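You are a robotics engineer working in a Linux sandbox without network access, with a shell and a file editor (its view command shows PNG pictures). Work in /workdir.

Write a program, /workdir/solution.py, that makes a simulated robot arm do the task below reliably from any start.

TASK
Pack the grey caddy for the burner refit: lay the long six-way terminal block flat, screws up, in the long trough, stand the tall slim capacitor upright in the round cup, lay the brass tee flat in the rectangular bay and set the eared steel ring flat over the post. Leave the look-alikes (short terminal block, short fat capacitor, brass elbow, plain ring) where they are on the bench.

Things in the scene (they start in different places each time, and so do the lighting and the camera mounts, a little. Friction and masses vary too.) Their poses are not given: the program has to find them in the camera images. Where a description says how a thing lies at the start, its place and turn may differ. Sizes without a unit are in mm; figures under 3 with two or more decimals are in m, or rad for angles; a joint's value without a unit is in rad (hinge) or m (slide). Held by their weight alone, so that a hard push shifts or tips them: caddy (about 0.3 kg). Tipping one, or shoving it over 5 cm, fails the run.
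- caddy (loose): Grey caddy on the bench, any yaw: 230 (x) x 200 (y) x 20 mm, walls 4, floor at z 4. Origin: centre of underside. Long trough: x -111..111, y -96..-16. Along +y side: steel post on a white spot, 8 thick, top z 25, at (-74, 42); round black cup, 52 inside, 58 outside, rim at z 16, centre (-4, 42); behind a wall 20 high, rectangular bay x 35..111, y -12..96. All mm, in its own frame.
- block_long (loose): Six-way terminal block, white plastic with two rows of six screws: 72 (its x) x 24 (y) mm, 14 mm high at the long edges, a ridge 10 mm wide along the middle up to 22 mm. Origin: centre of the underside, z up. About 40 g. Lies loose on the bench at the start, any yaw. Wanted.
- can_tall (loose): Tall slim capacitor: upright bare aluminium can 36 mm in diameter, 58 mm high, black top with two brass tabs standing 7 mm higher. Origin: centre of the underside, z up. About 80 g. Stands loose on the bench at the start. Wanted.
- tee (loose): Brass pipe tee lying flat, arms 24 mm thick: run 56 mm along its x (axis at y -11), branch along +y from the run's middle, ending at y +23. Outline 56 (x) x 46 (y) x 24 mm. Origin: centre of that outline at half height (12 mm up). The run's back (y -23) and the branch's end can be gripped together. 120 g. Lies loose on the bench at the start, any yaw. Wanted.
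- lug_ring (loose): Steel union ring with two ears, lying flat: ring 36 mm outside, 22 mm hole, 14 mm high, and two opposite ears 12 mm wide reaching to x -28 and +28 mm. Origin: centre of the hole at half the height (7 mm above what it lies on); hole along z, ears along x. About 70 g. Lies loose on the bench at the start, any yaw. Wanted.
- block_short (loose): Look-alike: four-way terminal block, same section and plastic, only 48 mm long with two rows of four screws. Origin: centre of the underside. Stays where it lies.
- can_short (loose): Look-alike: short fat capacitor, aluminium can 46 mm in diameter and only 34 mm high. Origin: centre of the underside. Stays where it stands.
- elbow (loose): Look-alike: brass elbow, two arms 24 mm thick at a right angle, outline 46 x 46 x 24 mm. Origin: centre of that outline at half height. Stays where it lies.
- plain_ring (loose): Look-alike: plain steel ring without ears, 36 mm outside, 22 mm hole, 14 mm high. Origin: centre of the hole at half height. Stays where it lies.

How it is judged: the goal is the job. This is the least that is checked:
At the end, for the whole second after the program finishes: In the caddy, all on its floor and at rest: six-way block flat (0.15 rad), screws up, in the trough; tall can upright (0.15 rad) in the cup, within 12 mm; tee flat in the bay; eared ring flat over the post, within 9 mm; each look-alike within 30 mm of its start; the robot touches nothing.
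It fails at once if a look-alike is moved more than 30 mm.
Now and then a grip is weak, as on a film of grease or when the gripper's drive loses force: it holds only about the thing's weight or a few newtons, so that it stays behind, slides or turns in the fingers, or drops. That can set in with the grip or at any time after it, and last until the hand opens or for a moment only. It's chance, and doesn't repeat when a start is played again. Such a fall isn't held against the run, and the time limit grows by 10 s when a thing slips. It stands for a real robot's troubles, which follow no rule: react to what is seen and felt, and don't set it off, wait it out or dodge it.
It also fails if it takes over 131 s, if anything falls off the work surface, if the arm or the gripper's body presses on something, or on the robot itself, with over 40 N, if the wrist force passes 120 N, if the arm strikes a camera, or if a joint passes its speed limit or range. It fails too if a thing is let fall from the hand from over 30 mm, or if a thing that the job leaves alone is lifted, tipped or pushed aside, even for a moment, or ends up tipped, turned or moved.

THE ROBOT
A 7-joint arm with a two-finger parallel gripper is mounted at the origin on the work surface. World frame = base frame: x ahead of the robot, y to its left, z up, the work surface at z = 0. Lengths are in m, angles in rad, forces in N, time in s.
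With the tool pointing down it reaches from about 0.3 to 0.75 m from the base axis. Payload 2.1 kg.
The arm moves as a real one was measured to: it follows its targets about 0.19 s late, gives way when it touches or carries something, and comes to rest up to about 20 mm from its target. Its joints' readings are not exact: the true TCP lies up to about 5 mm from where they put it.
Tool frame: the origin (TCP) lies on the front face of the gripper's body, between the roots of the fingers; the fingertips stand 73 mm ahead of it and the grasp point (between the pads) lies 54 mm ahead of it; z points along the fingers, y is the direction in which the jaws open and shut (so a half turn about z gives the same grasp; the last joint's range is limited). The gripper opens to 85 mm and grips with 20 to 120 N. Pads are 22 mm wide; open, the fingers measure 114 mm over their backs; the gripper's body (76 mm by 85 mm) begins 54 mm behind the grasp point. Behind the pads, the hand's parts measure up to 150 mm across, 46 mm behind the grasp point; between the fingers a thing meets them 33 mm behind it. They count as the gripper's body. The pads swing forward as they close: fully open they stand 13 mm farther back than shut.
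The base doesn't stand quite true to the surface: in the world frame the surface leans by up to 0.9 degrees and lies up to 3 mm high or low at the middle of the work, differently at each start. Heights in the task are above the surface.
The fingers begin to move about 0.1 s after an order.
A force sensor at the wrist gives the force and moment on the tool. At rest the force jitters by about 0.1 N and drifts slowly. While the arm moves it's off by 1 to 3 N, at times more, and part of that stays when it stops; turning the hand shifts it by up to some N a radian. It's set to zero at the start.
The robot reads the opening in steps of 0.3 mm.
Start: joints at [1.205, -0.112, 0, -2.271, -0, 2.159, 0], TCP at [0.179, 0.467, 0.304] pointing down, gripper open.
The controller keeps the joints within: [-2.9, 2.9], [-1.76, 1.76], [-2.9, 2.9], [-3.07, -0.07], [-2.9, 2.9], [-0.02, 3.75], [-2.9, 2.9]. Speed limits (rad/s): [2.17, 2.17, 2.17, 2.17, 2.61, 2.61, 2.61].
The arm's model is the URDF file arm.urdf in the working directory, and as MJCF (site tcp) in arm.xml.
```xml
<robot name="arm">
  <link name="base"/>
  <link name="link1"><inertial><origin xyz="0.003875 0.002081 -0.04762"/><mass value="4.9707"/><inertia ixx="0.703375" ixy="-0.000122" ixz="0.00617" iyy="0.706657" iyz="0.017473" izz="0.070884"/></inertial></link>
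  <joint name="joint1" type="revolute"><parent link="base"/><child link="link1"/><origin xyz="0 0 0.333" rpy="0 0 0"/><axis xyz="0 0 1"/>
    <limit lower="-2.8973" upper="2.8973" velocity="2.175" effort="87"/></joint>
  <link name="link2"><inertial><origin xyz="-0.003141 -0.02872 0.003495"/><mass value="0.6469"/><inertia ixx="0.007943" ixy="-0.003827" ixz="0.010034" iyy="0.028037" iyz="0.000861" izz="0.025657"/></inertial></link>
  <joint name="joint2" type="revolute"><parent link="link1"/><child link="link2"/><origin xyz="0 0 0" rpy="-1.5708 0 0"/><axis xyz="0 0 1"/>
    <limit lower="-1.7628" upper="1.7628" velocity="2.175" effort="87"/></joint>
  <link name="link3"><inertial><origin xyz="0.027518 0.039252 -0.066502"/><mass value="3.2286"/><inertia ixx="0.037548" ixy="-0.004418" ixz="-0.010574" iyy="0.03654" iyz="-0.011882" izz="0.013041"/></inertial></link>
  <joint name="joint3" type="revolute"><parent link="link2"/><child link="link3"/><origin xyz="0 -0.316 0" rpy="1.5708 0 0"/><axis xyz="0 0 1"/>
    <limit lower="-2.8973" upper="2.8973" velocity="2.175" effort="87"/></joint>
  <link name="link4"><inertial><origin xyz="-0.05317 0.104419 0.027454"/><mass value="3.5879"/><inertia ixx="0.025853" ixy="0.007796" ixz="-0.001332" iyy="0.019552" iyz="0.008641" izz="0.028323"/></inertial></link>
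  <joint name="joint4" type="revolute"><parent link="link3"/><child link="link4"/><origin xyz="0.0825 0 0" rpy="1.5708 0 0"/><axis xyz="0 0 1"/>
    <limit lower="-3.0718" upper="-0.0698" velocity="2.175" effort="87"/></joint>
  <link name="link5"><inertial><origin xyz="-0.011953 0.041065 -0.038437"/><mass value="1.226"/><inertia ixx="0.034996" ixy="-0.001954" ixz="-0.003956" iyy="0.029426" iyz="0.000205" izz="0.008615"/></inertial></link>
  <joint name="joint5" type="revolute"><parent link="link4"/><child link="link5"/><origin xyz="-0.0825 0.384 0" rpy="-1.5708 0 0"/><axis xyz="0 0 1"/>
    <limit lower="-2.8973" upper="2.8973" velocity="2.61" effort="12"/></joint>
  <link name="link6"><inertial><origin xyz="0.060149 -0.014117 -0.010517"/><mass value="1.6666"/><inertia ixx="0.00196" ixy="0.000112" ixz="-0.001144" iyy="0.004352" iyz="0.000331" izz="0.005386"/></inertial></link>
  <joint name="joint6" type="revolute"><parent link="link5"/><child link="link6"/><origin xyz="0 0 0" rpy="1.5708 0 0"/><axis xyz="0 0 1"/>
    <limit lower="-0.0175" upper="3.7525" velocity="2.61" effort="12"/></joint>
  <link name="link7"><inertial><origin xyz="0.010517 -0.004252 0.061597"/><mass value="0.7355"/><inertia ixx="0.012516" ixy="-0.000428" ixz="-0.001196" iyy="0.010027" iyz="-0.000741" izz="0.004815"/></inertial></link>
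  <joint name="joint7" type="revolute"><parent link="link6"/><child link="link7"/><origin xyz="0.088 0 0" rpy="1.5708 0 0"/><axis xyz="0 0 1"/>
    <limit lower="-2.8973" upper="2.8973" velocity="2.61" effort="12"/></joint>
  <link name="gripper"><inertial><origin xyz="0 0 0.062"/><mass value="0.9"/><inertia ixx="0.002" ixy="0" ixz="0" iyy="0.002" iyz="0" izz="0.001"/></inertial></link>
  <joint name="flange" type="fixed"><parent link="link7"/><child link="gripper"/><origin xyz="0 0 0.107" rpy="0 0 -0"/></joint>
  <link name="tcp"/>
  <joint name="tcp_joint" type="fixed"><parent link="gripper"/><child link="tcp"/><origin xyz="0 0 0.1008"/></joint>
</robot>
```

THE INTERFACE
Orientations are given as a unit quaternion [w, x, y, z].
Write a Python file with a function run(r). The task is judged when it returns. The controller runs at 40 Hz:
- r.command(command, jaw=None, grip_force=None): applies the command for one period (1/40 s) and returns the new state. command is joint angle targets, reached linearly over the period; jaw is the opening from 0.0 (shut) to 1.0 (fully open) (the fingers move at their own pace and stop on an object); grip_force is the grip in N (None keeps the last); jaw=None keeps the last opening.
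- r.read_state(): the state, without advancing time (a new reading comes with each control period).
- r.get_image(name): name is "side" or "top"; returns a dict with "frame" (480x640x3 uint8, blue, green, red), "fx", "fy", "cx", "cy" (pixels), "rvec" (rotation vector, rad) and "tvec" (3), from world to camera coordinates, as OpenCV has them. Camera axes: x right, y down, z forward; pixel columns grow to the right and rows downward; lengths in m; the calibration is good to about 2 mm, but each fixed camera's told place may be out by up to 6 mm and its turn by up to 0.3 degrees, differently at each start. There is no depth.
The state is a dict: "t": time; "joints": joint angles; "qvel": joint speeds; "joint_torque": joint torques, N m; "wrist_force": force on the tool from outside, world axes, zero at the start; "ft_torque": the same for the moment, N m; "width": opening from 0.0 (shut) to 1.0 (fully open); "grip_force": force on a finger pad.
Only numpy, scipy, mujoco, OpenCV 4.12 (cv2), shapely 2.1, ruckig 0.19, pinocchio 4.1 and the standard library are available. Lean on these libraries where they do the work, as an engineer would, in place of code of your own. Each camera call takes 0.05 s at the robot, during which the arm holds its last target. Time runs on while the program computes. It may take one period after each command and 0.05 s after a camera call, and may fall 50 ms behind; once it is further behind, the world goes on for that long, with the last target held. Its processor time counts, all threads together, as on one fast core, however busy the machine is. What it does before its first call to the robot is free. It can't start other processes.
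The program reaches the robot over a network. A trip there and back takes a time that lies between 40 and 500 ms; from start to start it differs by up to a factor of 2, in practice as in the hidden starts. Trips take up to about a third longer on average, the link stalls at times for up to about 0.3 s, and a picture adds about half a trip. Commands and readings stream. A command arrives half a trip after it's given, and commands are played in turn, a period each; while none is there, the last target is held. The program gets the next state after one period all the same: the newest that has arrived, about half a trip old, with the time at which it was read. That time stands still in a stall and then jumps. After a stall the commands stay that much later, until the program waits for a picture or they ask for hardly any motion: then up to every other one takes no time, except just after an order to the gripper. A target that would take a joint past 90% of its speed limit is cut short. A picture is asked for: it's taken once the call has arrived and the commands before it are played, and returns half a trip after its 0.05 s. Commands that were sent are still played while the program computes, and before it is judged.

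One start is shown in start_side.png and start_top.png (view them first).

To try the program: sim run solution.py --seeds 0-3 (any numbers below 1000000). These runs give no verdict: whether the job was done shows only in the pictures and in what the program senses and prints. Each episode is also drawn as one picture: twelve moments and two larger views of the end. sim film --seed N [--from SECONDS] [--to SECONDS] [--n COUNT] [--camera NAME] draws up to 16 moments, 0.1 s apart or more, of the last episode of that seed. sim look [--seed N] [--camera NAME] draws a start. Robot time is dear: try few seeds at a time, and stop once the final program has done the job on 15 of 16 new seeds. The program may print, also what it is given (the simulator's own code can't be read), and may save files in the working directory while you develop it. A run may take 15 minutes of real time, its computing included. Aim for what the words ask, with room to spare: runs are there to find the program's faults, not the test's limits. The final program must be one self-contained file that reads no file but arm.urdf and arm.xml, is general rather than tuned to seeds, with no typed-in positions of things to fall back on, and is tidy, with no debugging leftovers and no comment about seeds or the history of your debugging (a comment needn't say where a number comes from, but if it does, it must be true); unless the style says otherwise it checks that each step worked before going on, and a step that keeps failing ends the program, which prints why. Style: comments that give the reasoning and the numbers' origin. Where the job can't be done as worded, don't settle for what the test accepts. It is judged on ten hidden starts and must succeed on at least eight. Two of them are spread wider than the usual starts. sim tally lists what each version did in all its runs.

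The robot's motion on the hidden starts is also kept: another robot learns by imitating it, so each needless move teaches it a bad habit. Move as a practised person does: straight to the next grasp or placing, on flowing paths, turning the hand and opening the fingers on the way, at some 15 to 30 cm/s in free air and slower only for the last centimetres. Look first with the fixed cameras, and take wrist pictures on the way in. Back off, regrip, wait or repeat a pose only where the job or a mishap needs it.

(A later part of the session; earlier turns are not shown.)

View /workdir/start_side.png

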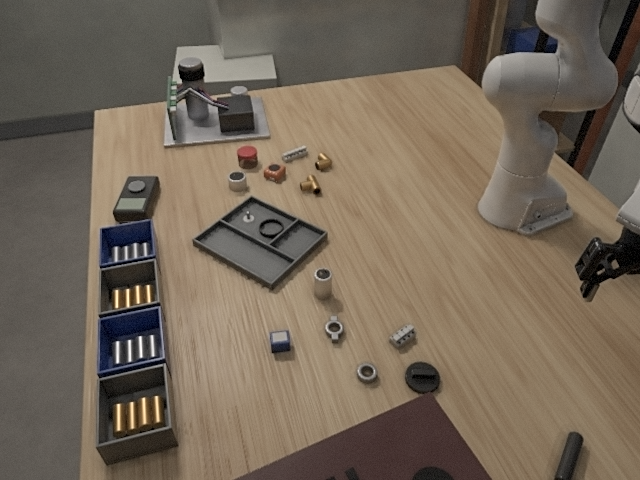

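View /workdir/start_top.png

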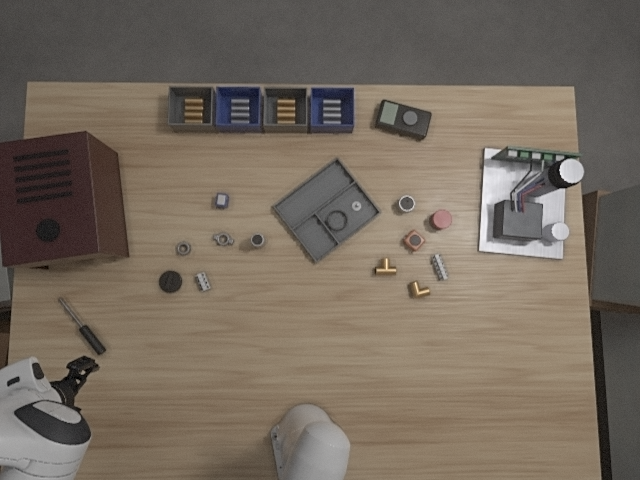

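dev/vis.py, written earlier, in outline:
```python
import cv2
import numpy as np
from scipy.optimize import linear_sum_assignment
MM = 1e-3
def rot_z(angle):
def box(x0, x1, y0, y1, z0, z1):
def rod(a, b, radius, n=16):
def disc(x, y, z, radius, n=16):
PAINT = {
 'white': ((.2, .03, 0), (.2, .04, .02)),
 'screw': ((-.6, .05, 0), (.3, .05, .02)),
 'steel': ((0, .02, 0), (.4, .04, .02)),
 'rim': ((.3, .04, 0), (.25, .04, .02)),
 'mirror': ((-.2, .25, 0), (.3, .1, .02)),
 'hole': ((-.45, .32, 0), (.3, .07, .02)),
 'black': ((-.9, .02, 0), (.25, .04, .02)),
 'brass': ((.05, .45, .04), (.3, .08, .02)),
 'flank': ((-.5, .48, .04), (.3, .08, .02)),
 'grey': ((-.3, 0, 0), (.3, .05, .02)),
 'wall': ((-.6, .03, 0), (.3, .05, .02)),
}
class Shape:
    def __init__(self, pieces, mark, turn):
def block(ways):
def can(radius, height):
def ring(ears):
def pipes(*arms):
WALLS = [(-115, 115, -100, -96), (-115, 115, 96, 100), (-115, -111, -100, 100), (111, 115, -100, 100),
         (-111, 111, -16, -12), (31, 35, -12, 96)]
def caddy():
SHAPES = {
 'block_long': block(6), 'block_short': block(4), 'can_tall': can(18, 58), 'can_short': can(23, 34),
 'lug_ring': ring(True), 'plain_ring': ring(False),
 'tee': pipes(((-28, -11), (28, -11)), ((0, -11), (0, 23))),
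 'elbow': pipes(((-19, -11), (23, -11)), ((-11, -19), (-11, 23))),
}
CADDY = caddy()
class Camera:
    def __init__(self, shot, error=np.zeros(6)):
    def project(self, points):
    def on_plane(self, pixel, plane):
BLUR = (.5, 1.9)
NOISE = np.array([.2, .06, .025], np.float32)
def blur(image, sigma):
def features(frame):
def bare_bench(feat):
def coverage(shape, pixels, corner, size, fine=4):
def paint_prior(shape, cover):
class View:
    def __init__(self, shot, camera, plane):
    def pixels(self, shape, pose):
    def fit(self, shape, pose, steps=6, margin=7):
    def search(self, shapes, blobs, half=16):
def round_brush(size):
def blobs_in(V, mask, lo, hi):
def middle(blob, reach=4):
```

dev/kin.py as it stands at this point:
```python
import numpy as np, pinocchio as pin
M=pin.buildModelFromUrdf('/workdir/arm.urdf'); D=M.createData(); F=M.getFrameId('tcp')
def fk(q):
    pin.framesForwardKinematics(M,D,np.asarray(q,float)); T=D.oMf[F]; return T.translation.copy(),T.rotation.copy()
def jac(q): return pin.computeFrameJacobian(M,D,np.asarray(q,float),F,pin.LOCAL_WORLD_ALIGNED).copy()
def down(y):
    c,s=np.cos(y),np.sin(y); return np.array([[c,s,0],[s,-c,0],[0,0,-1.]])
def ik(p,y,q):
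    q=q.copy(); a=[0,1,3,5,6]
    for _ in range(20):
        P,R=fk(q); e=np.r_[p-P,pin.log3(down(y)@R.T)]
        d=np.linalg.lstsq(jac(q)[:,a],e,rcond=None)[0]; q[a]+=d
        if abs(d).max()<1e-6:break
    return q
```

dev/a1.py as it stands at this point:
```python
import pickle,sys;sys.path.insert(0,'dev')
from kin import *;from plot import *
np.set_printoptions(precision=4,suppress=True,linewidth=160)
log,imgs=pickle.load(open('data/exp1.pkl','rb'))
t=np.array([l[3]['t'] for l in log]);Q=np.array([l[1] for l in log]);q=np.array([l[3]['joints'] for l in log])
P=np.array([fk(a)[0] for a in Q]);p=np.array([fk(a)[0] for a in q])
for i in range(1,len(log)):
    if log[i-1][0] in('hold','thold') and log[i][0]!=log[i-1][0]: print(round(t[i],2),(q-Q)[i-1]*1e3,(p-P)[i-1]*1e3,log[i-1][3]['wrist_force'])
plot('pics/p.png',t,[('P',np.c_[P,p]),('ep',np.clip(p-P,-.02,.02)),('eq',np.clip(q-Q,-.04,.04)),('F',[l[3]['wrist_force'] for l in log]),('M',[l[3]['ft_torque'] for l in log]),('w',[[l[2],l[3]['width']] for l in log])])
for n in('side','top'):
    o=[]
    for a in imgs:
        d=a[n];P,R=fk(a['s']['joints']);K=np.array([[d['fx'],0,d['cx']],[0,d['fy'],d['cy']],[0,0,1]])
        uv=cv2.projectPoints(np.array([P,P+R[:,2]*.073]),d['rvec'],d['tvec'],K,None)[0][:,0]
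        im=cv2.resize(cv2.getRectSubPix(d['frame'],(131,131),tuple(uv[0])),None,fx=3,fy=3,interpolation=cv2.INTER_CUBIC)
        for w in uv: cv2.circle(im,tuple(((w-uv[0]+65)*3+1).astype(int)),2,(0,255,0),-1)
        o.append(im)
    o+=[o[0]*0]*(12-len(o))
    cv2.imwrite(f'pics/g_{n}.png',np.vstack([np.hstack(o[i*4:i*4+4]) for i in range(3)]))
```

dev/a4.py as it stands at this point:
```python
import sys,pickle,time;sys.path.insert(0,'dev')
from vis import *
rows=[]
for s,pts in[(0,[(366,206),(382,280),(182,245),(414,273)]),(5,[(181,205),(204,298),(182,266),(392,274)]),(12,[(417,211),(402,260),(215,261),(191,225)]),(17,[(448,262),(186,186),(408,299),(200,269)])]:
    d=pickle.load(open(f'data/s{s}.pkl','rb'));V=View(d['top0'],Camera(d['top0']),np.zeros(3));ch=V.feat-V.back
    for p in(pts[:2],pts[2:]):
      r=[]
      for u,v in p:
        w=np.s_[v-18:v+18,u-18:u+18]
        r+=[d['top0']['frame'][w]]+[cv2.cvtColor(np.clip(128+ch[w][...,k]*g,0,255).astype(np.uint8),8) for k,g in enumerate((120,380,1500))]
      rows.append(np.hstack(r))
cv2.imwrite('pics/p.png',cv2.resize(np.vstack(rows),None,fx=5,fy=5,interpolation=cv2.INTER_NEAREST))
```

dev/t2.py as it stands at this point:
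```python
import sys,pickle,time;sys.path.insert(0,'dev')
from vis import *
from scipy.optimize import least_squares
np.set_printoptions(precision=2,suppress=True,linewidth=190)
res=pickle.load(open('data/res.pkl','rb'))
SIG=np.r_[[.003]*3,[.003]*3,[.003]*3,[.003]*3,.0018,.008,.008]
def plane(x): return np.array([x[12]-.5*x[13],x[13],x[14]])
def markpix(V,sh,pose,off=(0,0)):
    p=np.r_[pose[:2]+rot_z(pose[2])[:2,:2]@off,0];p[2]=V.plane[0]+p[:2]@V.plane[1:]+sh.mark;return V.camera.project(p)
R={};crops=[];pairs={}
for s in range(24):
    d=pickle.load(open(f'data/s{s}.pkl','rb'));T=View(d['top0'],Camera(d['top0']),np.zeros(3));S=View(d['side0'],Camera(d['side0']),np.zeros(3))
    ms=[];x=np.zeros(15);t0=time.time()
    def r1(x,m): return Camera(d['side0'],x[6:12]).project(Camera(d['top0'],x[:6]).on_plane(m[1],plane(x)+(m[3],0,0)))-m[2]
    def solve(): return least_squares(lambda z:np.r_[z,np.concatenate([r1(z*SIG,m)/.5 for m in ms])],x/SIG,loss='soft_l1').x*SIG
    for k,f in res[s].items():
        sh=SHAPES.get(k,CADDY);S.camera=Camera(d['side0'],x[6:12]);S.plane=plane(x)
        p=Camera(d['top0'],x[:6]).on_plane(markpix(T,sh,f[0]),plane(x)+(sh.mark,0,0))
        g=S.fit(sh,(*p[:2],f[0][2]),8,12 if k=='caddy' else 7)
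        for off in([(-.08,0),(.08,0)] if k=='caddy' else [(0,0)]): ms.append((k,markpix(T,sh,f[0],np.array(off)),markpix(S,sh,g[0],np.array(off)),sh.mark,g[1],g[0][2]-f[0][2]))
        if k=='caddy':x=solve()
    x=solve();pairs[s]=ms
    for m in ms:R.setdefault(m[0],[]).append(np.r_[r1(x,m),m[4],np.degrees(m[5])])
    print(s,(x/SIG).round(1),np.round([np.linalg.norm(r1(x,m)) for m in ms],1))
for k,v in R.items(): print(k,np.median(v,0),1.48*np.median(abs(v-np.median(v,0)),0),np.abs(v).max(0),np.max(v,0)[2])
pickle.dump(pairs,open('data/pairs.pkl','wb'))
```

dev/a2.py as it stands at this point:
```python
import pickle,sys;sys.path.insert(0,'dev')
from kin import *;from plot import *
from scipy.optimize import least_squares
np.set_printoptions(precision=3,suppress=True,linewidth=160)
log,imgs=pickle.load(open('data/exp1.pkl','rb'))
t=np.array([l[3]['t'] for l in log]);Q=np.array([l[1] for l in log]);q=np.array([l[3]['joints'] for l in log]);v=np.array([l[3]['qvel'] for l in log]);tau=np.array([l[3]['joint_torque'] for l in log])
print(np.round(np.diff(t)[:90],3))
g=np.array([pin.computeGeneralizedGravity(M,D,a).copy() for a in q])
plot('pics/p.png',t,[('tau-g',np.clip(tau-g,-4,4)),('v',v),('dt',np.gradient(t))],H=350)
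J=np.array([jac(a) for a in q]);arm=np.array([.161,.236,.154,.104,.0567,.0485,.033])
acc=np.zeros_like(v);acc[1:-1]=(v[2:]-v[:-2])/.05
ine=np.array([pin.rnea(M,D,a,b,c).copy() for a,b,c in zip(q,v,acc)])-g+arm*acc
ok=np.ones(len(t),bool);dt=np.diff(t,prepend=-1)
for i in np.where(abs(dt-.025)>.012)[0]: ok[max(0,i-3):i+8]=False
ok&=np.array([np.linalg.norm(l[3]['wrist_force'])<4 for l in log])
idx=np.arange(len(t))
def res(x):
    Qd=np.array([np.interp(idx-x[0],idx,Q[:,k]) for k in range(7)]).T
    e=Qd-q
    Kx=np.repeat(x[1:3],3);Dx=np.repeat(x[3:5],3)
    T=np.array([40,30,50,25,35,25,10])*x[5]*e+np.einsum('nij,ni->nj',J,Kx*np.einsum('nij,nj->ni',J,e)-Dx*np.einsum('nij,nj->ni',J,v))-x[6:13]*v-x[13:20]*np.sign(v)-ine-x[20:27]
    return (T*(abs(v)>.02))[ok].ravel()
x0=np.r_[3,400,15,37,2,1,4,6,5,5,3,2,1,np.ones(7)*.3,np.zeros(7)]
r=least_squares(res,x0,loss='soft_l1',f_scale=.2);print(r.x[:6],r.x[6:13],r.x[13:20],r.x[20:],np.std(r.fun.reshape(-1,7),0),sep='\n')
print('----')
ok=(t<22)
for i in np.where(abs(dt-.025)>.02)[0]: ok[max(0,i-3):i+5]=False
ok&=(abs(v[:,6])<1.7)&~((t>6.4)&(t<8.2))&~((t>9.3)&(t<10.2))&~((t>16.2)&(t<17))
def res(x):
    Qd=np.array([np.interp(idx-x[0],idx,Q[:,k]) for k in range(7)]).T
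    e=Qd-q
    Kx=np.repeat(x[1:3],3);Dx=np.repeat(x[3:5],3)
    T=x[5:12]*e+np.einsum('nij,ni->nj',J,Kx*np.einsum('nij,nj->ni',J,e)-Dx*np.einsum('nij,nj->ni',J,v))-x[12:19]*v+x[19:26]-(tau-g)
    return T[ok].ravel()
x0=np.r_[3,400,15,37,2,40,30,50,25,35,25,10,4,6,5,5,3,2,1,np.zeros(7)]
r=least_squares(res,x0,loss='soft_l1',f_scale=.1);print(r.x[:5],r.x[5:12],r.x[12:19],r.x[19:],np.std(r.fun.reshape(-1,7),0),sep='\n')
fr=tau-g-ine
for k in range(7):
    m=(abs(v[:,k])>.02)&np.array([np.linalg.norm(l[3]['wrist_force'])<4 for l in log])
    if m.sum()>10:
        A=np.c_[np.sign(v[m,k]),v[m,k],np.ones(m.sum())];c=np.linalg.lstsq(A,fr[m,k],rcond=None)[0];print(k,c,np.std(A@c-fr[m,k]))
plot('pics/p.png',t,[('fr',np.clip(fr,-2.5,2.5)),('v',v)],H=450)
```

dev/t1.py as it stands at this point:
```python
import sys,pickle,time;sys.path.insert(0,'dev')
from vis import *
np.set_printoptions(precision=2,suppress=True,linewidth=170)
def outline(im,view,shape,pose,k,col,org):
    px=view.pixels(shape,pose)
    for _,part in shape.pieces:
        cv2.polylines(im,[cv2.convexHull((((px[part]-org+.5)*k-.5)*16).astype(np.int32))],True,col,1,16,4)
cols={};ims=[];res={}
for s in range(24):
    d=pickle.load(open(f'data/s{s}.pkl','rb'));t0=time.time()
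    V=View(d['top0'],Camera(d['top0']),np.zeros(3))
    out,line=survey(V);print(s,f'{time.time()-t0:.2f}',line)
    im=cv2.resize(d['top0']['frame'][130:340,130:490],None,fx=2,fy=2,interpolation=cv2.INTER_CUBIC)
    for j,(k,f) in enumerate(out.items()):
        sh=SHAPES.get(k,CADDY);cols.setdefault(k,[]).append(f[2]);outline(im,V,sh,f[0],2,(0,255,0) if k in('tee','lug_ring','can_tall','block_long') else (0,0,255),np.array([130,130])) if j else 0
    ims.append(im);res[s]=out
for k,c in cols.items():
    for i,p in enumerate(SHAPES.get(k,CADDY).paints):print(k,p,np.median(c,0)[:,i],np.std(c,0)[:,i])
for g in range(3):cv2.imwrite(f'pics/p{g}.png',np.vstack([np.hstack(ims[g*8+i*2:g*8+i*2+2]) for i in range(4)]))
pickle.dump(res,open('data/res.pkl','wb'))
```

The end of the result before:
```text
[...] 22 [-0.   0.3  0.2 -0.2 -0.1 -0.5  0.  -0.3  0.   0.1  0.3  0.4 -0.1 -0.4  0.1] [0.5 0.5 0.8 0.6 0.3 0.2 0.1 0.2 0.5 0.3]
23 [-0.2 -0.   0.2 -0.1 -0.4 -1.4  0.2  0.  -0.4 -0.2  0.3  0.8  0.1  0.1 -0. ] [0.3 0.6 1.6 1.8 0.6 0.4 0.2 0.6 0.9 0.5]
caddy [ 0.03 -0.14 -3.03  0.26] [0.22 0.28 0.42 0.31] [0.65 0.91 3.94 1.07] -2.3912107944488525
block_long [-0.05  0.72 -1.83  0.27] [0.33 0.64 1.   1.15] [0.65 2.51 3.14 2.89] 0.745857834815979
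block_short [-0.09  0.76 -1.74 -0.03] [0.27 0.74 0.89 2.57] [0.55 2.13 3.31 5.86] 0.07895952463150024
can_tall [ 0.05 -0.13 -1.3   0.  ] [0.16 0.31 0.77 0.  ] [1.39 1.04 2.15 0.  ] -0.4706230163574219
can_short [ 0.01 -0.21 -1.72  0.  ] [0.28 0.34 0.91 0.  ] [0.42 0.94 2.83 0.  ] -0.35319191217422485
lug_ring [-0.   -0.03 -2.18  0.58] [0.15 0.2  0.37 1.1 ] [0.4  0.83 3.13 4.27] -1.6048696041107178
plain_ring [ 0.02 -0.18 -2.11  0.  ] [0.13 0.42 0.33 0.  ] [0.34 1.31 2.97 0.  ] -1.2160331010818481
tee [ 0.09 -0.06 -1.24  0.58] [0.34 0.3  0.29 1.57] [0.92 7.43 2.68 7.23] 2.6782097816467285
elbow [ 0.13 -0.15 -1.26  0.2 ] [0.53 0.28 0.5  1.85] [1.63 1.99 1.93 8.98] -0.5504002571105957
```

```bash
cd /workdir; cat > dev/t3.py <<'E'
import sys,pickle,time;sys.path.insert(0,'dev')
from vis import *;from kin import *
from scipy.optimize import least_squares,minimize
np.set_printoptions(precision=2,suppress=True,linewidth=190)
log,imgs=pickle.load(open('data/exp1.pkl','rb'));imgs=imgs[1:]
def bar(a,b,half,thick):
    return rod((-half,*a),(half,*a),thick,8).tolist()+rod((-half,*b),(half,*b),thick,8).tolist()
def hand(w,g):
    out=37-(85-w)/2; fwd=np.sqrt(57.5**2-out**2);th=np.arctan2(37,44)-np.arctan2(out,fwd)
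    piv=np.array([13.2+out,-29.1+fwd]);kn=piv+(18,-6.5);dr=np.array([30.6,-35.1])+rot_z(th)[:2,:2]@(31.5,-4.1);tip=piv[1]+44.8
    f=[bar((13.2,-29.1),piv,g[0],g[1]),bar((30.6,-35.1),dr,g[2],g[3]),bar(dr,kn,g[4],g[5]),bar(kn,piv,g[6],g[7]),
       bar(piv,(w/2+g[8]+2,tip-g[9]),g[10],g[8]),box(-11,11,w/2,w/2+g[11],tip-37.5,tip)]
    f=[np.array(p) for p in f]
    body=[rod((0,0,-100),(0,0,g[12]),37.5),np.vstack([disc(0,0,g[12],37.5),box(-g[13],g[13],-g[14],g[14],-35,-35),box(-g[13],g[13],-g[15],g[15],g[16],g[16])])]
    return Shape([('black',p) for p in f+[p*(1,-1,1) for p in f]+body],0,0)
g0=np.array([19.5,5,10,6,12,6,12,6,5,25,10,7.5,-65,19,38,15,-12.])
def shift(img,cam,shape,P,R,zmin,reach=8):
    px=cam.project(shape.points@R.T+P);lo=px.min(0).astype(int)-6;size=px.max(0).astype(int)+7-lo
    m=coverage(shape,px,lo,size)[0].reshape(size[::-1]);t=blur(m,1.5)-m
    if zmin is not None: t[:max(0,int(cam.project(P+R[:,2]*zmin)[1]-lo[1]))]=0
    t-=abs(t)*t.sum()/abs(t).sum()
    patch=cv2.getRectSubPix(img,tuple(size+2*reach),tuple(lo+(size-1)/2))
    c=cv2.matchTemplate(patch,t,cv2.TM_CCORR)/np.sqrt((t*t).sum());v,u=np.unravel_index(c[1:-1,1:-1].argmax(),np.array(c.shape)-2);v+=1;u+=1
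    par=lambda a:(a[0]-a[2])/2/(a[0]-2*a[1]+a[2])
    d=np.array([par(c[v,u-1:u+2]),par(c[v-1:v+2,u])]);pk=c[v,u]-.25*((c[v,u-1]-c[v,u+1])*d[0]+(c[v-1,u]-c[v+1,u])*d[1])
    return np.array([u,v])-reach+d,pk,pk/np.sqrt((t*t).sum()),px
for a in imgs:
    for n in('top','side'):a[n+'L']=cv2.cvtColor(a[n]['frame'],6).astype(np.float32);a[n+'C']=Camera(a[n])
    a['PR']=fk(a['s']['joints']);a['dark']=np.clip(a['sideL'],35,95)/60;a['topD']=np.clip(a['topL'],70,140)/70;a['sideD']=np.clip(a['sideL'],70,140)/70
if __name__=='__main__':
  for z in(-280,-290,-300):
    print(z,[(r,round(np.mean([shift(a['topD'],a['topC'],Shape([('black',disc(0,0,z,r,32))],0,0),*a['PR'],None,10)[2] for a in imgs]),2)) for r in range(32,42)])
  f=lambda g:-np.mean([shift(a['dark'],a['sideC'],hand(a['s']['width']*85,g),*a['PR'],-.045)[1] for a in imgs])+1e-3*((g-g0)**2).sum()
  print(f(g0));r=minimize(f,g0,method='Powell',options=dict(maxfev=700,xtol=.05));print(r.fun,r.x.round(1).tolist());g=r.x
  o=[]
  for a in imgs:
    sh=hand(a['s']['width']*85,g);d,pk,q,px=shift(a['dark'],a['sideC'],sh,*a['PR'],-.045);print(d,q)
    c=np.rint(px.mean(0)).astype(int)-45;im=cv2.resize(a['side']['frame'][c[1]:c[1]+90,c[0]:c[0]+90],None,fx=4,fy=4,interpolation=cv2.INTER_CUBIC)
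    m=coverage(sh,(px+d-c+.5)*4-.5,np.zeros(2),(360,360),1)[0].reshape(360,360)>.5
    im=cv2.convertScaleAbs(im,alpha=1.5);cv2.drawContours(im,cv2.findContours(m.astype(np.uint8),cv2.RETR_LIST,1)[0],-1,(0,255,0));o.append(im)
  o+=[o[0]*0]*2;cv2.imwrite('pics/p.png',np.vstack([np.hstack(o[i*4:i*4+4]) for i in range(3)]))
E
export OPENBLAS_NUM_THREADS=1; python dev/t3.py
```

View /workdir/pics/p.png

```text
-280 [(32, np.float32(1.96)), (33, np.float32(2.03)), (34, np.float32(1.77)), (35, np.float32(1.38)), (36, np.float32(1.13)), (37, np.float32(0.99)), (38, np.float32(0.93)), (39, np.float32(0.89)), (40, np.float32(0.82)), (41, np.float32(0.78))]
-290 [(32, np.float32(2.04)), (33, np.float32(1.97)), (34, np.float32(1.57)), (35, np.float32(1.25)), (36, np.float32(1.06)), (37, np.float32(0.95)), (38, np.float32(0.9)), (39, np.float32(0.85)), (40, np.float32(0.81)), (41, np.float32(0.75))]
-300 [(32, np.float32(2.08)), (33, np.float32(1.8)), (34, np.float32(1.42)), (35, np.float32(1.14)), (36, np.float32(0.99)), (37, np.float32(0.92)), (38, np.float32(0.88)), (39, np.float32(0.82)), (40, np.float32(0.78)), (41, np.float32(0.71))]
-6.647850036621094
-8.926107343206782 [12.6, 4.8, 4.2, 4.3, 10.7, 5.2, 7.0, 4.8, 5.3, 14.3, 6.8, 3.9, -68.9, 12.5, 36.5, 17.0, -6.3]
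[1.31 1.12] 1.4673356
[1.32 1.77] 1.8725717
[1.11 0.95] 1.596482
[2.01 0.84] 1.7121761
[1.18 1.05] 1.9695094
[1.05 0.82] 1.835214
[1.44 2.82] 1.8191583
[0.9  1.74] 1.5655802
[0.97 2.02] 1.6172756
[0.75 2.29] 1.8594147
```

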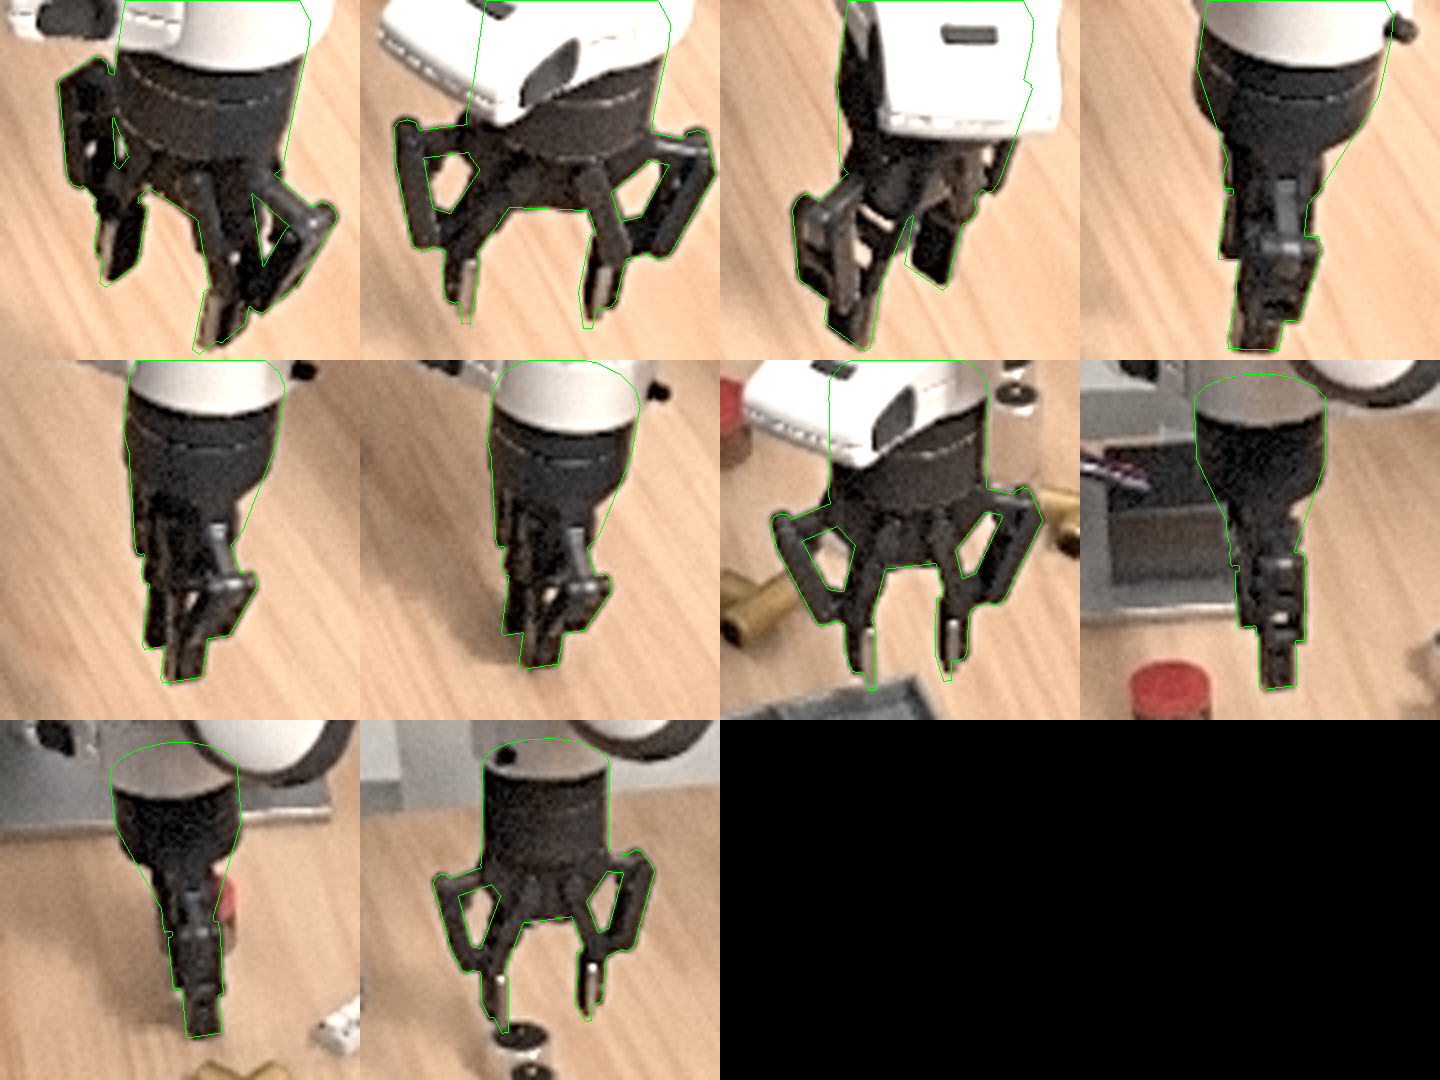

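```bash
cd /workdir; sed -i "s/np.clip(a\['sideL'\],35,95)\/60/np.clip(a['sideL'],45,115)\/70/" dev/t3.py; export OPENBLAS_NUM_THREADS=1; python dev/t3.py | tail -11 | tee /tmp/o; cat > dev/t4.py <<'E'
import sys;sys.path.insert(0,'dev')
from t3 import *
g=np.array(eval(open('/tmp/o').readline().split(' ',1)[1]))
pairs=pickle.load(open('data/pairs.pkl','rb'))[0];d=imgs[0]
SIG=np.r_[[.003]*12,.0018,.008,.008,[.003]*7,.01,.003]
def plane(x): return np.array([x[12]-.5*x[13],x[13],x[14]])
H=[]
for a in imgs:
    P,R=a['PR'];cap=Shape([('black',disc(0,0,-285,32.5,32))],0,0)
    for n,im,sh,z,zm in(('top',a['topD'],cap,-.285,None),('side',a['sideD'],cap,-.285,None),('side',a['dark'],hand(a['s']['width']*85,g),.02,-.045)):
        s,_,q,_=shift(im,a[n+'C'],sh,P,R,zm,10);H.append((n,a['s']['joints'],z,a[n+'C'].project(P+R[:,2]*z)+s,q))
T=[]
for i in range(1,len(log)):
    if log[i][0]=='thold' and log[i-1][0]=='touch':
        s=log[i+15][3];w=s['width']*85;T.append((s['joints'],(-29.1+np.sqrt(57.5**2-(37-(85-w)/2)**2)+44.8)/1e3));print(T[-1][1],[round(fk(log[i+k][3]['joints'])[0][2]*1e3,1) for k in range(-3,20,2)])
def parts(x):
    C=dict(top=Camera(d['top'],x[:6]),side=Camera(d['side'],x[6:12]))
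    a=[C['side'].project(C['top'].on_plane(m[1],plane(x)+(m[3],0,0)))-m[2] for m in pairs if 'block' not in m[0]]
    b=[];c=[]
    for n,q,z,uv,_ in H:
        P,R=fk(q+x[15:22]);b.append(C[n].project(P+R[:,2]*(z+(x[22] if z<0 else x[23])))-uv)
    for q,z in T:
        P,R=fk(q+x[15:22]);p=P+R[:,2]*z;c.append((p[2]-plane(x)@(1,*p[:2]))*1e3)
    return np.array(a),np.array(b),np.array(c)
for wt in(0,1):
  r=least_squares(lambda z:np.r_[z,np.concatenate([p.ravel()*k for p,k in zip(parts(z*SIG),(2.5,2.5,wt*2))])],np.zeros(24),loss='soft_l1');print(r.x)
  a,b,c=parts(r.x*SIG);print(a.T);print(np.c_[b.reshape(-1,6),np.reshape([h[4] for h in H],(-1,3))]);print(c)
E
python dev/t4.py
```

```text
-9.38840819103219 [12.3, 5.6, 3.7, 5.2, 10.8, 5.6, 8.4, 4.1, 5.6, 14.0, 6.6, 4.3, -68.8, 14.6, 34.1, 17.4, -8.2]
[1.41 1.14] 1.658004
[1.5  1.52] 1.9894079
[1.18 0.93] 1.7391771
[1.95 0.8 ] 1.8695562
[1.2  1.04] 2.1348615
[1.06 0.84] 1.7760555
[1.55 2.61] 1.8711182
[0.96 1.87] 1.6387373
[1.01 2.12] 1.4383211
[0.79 2.34] 1.9305133
0.07273220493626827 [np.float64(76.7), np.float64(75.5), np.float64(75.7), np.float64(75.7), np.float64(75.7), np.float64(75.7), np.float64(75.7), np.float64(75.7), np.float64(75.7), np.float64(75.7), np.float64(75.7), np.float64(75.7)]
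0.06960964663211956 [np.float64(73.3), np.float64(71.6), np.float64(71.8), np.float64(71.7), np.float64(71.7), np.float64(71.7), np.float64(71.7), np.float64(71.7), np.float64(71.7), np.float64(71.7), np.float64(71.6), np.float64(71.6)]
[-1.81  1.07  0.22  1.55  0.36 -0.86  1.72  0.91 -0.78  1.94  0.14  1.17  0.77 -0.49  0.56  0.06 -0.27 -0.14 -0.63  0.07  0.62  0.    0.35  0.76]
[[-0.4  -0.48 -0.17 -0.58  1.31  1.47  0.09  0.4 ]
 [-0.13 -0.27  0.23 -0.25  0.33 -0.05  0.07  0.16]]
[[-0.09  0.32 -0.12  0.44  0.18 -0.25  2.06  0.95  1.65]
 [-0.11  0.37 -0.18  0.29  0.08 -0.63  2.04  0.97  1.98]
 [-0.1   0.36 -0.21  0.34  0.41 -0.06  2.04  0.97  1.74]
 [-0.08  0.33 -0.17  0.31 -0.36  0.08  2.04  0.93  1.88]
 [-0.04 -0.27 -2.12 -0.   -0.18  0.47  2.07  1.09  2.14]
 [-0.18 -0.16  4.39 -1.96  0.05  0.57  2.14  1.05  1.77]
 [ 0.08 -0.03 -2.86 -1.02 -0.11 -0.87  2.4   1.25  1.87]
 [ 0.11 -0.06  5.96 -0.55 -0.07  0.43  2.02  1.37  1.63]
 [-0.12 -0.07  1.86  0.07 -0.02  0.13  1.87  1.03  1.43]
 [ 0.2  -0.47  7.64 -0.26 -0.13 -0.12  1.98  1.16  1.93]]
[0.87 2.34]
[-1.81  1.09  0.41  1.55  0.32 -0.93  1.72  0.84 -0.56  1.95  0.1   1.24  1.37 -0.21  0.48  0.08 -0.02 -0.17 -0.81 -0.03  0.9   0.    0.22  0.32]
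[[-0.33 -0.47 -0.22 -0.64  1.37  1.53  0.09  0.36]
 [-0.33 -0.34  0.21 -0.27  0.36  0.07 -0.06  0.16]]
[[-0.11  0.29 -0.12  0.44  0.18 -0.27  2.06  0.95  1.65]
 [-0.12  0.34 -0.18  0.29  0.08 -0.64  2.04  0.97  1.98]
 [-0.12  0.32 -0.21  0.34  0.41 -0.08  2.04  0.97  1.74]
 [-0.1   0.3  -0.17  0.31 -0.36  0.06  2.04  0.93  1.88]
 [-0.04 -0.27 -2.15 -0.05 -0.17  0.44  2.07  1.09  2.14]
 [-0.18 -0.1   4.44 -2.04  0.12  0.53  2.14  1.05  1.77]
 [ 0.1  -0.04 -2.9  -0.98 -0.11 -0.83  2.4   1.25  1.87]
 [ 0.14 -0.05  5.89 -0.48 -0.09  0.5   2.02  1.37  1.63]
 [-0.1  -0.05  1.8   0.17 -0.03  0.21  1.87  1.03  1.43]
 [ 0.25 -0.47  7.55 -0.23 -0.16 -0.08  1.98  1.16  1.93]]
[-0.11  0.2 ]
```

```bash
cd /workdir; sed -i "s/for p,k in zip(parts(z\*SIG),(2.5,2.5,wt\*2))/for p,k in zip(parts(z*SIG),(2.5,np.tile([3,3,0,0,2.5,2.],10),wt*2))/" dev/t4.py; python dev/t4.py; python - <<'E'
import pickle,cv2,numpy as np
d=pickle.load(open('/workdir/data/s3.pkl','rb'))
cv2.imwrite('/workdir/pics/p.png',cv2.resize(np.hstack([d['top0']['frame'],d['side0']['frame']]),None,fx=1.4,fy=1.4,interpolation=2))
E
```

View /workdir/pics/p.png

```text
0.07273220493626827 [np.float64(76.7), np.float64(75.5), np.float64(75.7), np.float64(75.7), np.float64(75.7), np.float64(75.7), np.float64(75.7), np.float64(75.7), np.float64(75.7), np.float64(75.7), np.float64(75.7), np.float64(75.7)]
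0.06960964663211956 [np.float64(73.3), np.float64(71.6), np.float64(71.8), np.float64(71.7), np.float64(71.7), np.float64(71.7), np.float64(71.7), np.float64(71.7), np.float64(71.7), np.float64(71.7), np.float64(71.6), np.float64(71.6)]
[-1.31  0.1  -1.26  0.68 -0.28 -0.81  0.48  0.18  0.51  0.44  0.39  0.41  0.35 -0.68  0.7  -0.04  0.39  0.02 -0.99  3.01 -0.16 -0.    0.7   0.12]
[[-0.22 -0.62 -0.06 -0.37  0.28  0.14  0.33  0.42]
 [-0.16 -0.23  0.24 -0.3   0.27 -0.06  0.09  0.17]]
[[-0.    0.1  -2.43  4.76 -0.06 -0.03  2.06  0.95  1.65]
 [-0.02  0.16 -2.48  4.62 -0.16 -0.4   2.04  0.97  1.98]
 [-0.01  0.14 -2.52  4.67  0.17  0.17  2.04  0.97  1.74]
 [ 0.    0.11 -2.48  4.63 -0.6   0.3   2.04  0.93  1.88]
 [-0.08 -0.26 -3.29  2.91 -0.    0.39  2.07  1.09  2.14]
 [-0.14 -0.14  3.4   0.47  0.19  0.11  2.14  1.05  1.77]
 [ 0.03 -0.04 -3.93  2.23 -0.04 -0.77  2.4   1.25  1.87]
 [ 0.08  0.07  5.67  1.62  0.04  0.25  2.02  1.37  1.63]
 [-0.08  0.08  1.79  2.03  0.13 -0.09  1.87  1.03  1.43]
 [ 0.1  -0.17  7.45  1.68  0.04 -0.42  1.98  1.16  1.93]]
[0.25 1.62]
[-1.32  0.16 -1.57  0.69 -0.25 -0.89  0.46  0.12  0.51  0.48  0.41  0.48  0.58 -0.45  0.56 -0.01  0.67  0.01 -1.01  2.59 -0.1   0.    0.76 -0.06]
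[[-0.1  -0.6  -0.11 -0.43  0.3   0.11  0.36  0.37]
 [-0.28 -0.26  0.24 -0.29  0.3   0.03  0.01  0.2 ]]
[[-0.    0.1  -2.55  5.54 -0.07 -0.05  2.06  0.95  1.65]
 [-0.02  0.15 -2.61  5.39 -0.17 -0.43  2.04  0.97  1.98]
 [-0.01  0.14 -2.64  5.44  0.16  0.14  2.04  0.97  1.74]
 [ 0.    0.11 -2.6   5.41 -0.61  0.28  2.04  0.93  1.88]
 [-0.1  -0.27 -3.44  3.52 -0.    0.34  2.07  1.09  2.14]
 [-0.14 -0.11  3.29  1.01  0.25  0.09  2.14  1.05  1.77]
 [ 0.05 -0.05 -4.05  2.99 -0.04 -0.73  2.4   1.25  1.87]
 [ 0.09  0.06  5.52  2.3   0.03  0.32  2.02  1.37  1.63]
 [-0.1   0.13  1.71  2.69  0.15  0.    1.87  1.03  1.43]
 [ 0.12 -0.19  7.27  2.28  0.02 -0.39  1.98  1.16  1.93]]
[-0.09  0.13]
```

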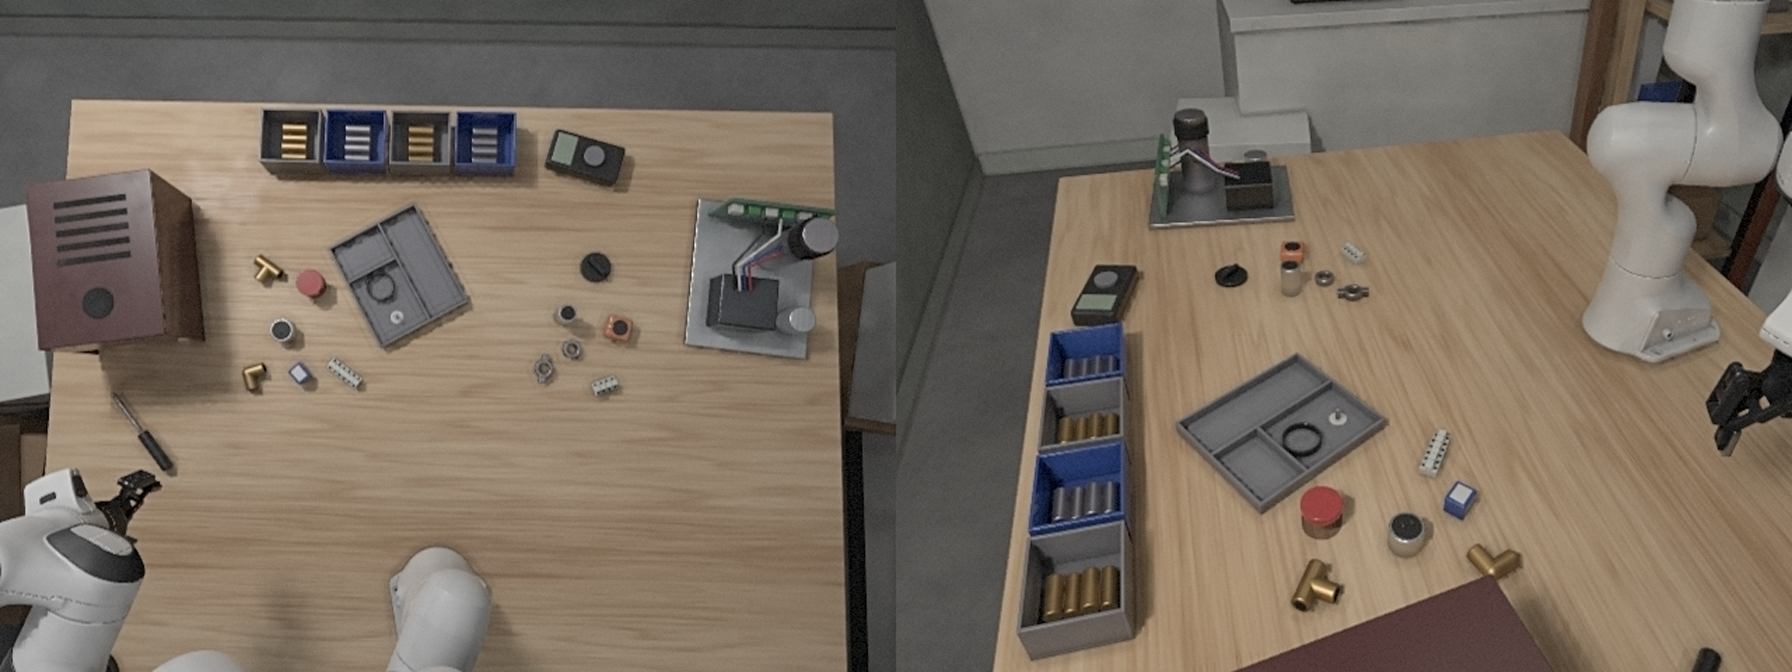

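```bash
cd /workdir; cat > dev/a5.py <<'E'
import pickle,sys;sys.path.insert(0,'dev')
from kin import *
from scipy.optimize import least_squares
from scipy.signal import lfilter
np.set_printoptions(precision=3,suppress=True,linewidth=160)
log,imgs=pickle.load(open('data/exp1.pkl','rb'))
t=np.array([l[3]['t'] for l in log]);Q=np.array([l[1] for l in log]);q=np.array([l[3]['joints'] for l in log]);v=np.array([l[3]['qvel'] for l in log]);tau=np.array([l[3]['joint_torque'] for l in log])
g=np.array([pin.computeGeneralizedGravity(M,D,a).copy() for a in q]);J=np.array([jac(a) for a in q])
rest=np.array([i>12 and abs(Q[i]-Q[i-12]).max()<1e-9 and abs(v[i]).max()<.01 for i in range(len(t))])
JT=lambda k,e:np.einsum('nij,ni->nj',J,np.repeat(k,3)*np.einsum('nij,nj->ni',J,e))
f=lambda x:(x[2:9]*(Q-q)+JT(x[:2],Q-q)+x[9:]-(tau-g))[rest].ravel()
x0=np.r_[400,15,40,30,50,25,35,25,10,np.zeros(7)]
r=least_squares(lambda x:np.r_[f(x),(x-x0)[:9]*.01],x0);print(r.x,np.std(f(r.x).reshape(-1,7),0));K=r.x
seg=np.cumsum([l[0]=='pic' for l in log]);idx=np.arange(len(t))
for sg in(1,2,3,6,7,8):
    m=(seg==sg);tt=t-np.median((t-idx*.025)[m]);m&=abs(tt-idx*.025)<.02
    def f2(x):
        Qf=np.array([np.interp(tt/.025-x[0],idx,lfilter([1-x[1]],[1,-x[1]],Q[:,k]-Q[0,k])+Q[0,k]) for k in range(7)]).T
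        return (K[2:9]*(Qf-q)+JT(K[:2],Qf-q)+K[9:]-JT(x[2:4],v)-x[4:]*v-(tau-g))[m].ravel()
    x0=np.r_[3,.3,37,2,4,6,5,5,3,2,1];r=least_squares(lambda x:np.r_[f2(x),(x-x0)*np.r_[0,0,.02,.3,[.3]*7]],x0);print(sg,r.x,np.std(f2(r.x)))
res=pickle.load(open('data/res.pkl','rb'))
A=np.array([f[0][:2] for o in res.values() for k,f in o.items() if k!='caddy']);print(A.min(0),A.max(0),np.hypot(*A.T).max(),np.hypot(*A.T).min())
A=np.array([o['caddy'][0][:2] for o in res.values()]);print(A.min(0),A.max(0))
print(np.sort([min(np.linalg.norm(f[0][:2]-h[0][:2]) for j,h in o.items() if j!=k) for o in res.values() for k,f in o.items()])[:30])
E
python dev/a5.py
```

```text
[353.09    9.597  28.248  35.258  60.504  29.749  34.991  24.809  14.548  -0.291   0.075  -0.249  -0.139  -0.03   -0.086  -0.072] [0.076 0.194 0.049 0.189 0.037 0.099 0.009]
1 [ 5.05   0.655 30.093  1.055  3.427  6.292  4.38   6.267  2.977  1.147  0.963] 0.17440787446569717
2 [ 4.     0.5   36.127  1.264  3.995  5.994  4.992  4.996  2.999  1.994  1.514] 0.08598137862313779
3 [ 2.906  0.751 35.008  1.01   4.     5.993  5.005  4.995  2.998  1.993  1.134] 0.0904520771363984
6 [ 4.492  0.46  28.837  1.078  3.986  7.161  4.998  5.952  2.985  1.948  1.012] 0.08925242001408597
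7 [ 2.664  0.761 27.312  1.092  3.993  6.033  4.991  5.292  2.999  1.702  1.231] 0.1706245575865382
8 [ 9.934  0.687 30.468  1.124  3.599  6.005  4.234  5.74   2.962  0.761  1.676] 0.10964510662059875
[ 0.289 -0.454] [0.662 0.439] 0.7554650296941072 0.41217583596047286
[ 0.439 -0.136] [0.661 0.114]
[0.068 0.068 0.069 0.069 0.069 0.069 0.069 0.069 0.069 0.07  0.07  0.07  0.07  0.073 0.073 0.075 0.075 0.076 0.077 0.077 0.078 0.078 0.079 0.079 0.08  0.08
 0.08  0.081 0.081 0.082]
/workdir/dev/a5.py:10: RuntimeWarning: overflow encountered in multiply
  JT=lambda k,e:np.einsum('nij,ni->nj',J,np.repeat(k,3)*np.einsum('nij,nj->ni',J,e))
/workdir/dev/a5.py:19: RuntimeWarning: overflow encountered in multiply
  return (K[2:9]*(Qf-q)+JT(K[:2],Qf-q)+K[9:]-JT(x[2:4],v)-x[4:]*v-(tau-g))[m].ravel()
scipy/optimize/_lsq/trf.py:527: RuntimeWarning: overflow encountered in dot
  cost_new = 0.5 * np.dot(f_new, f_new)
```

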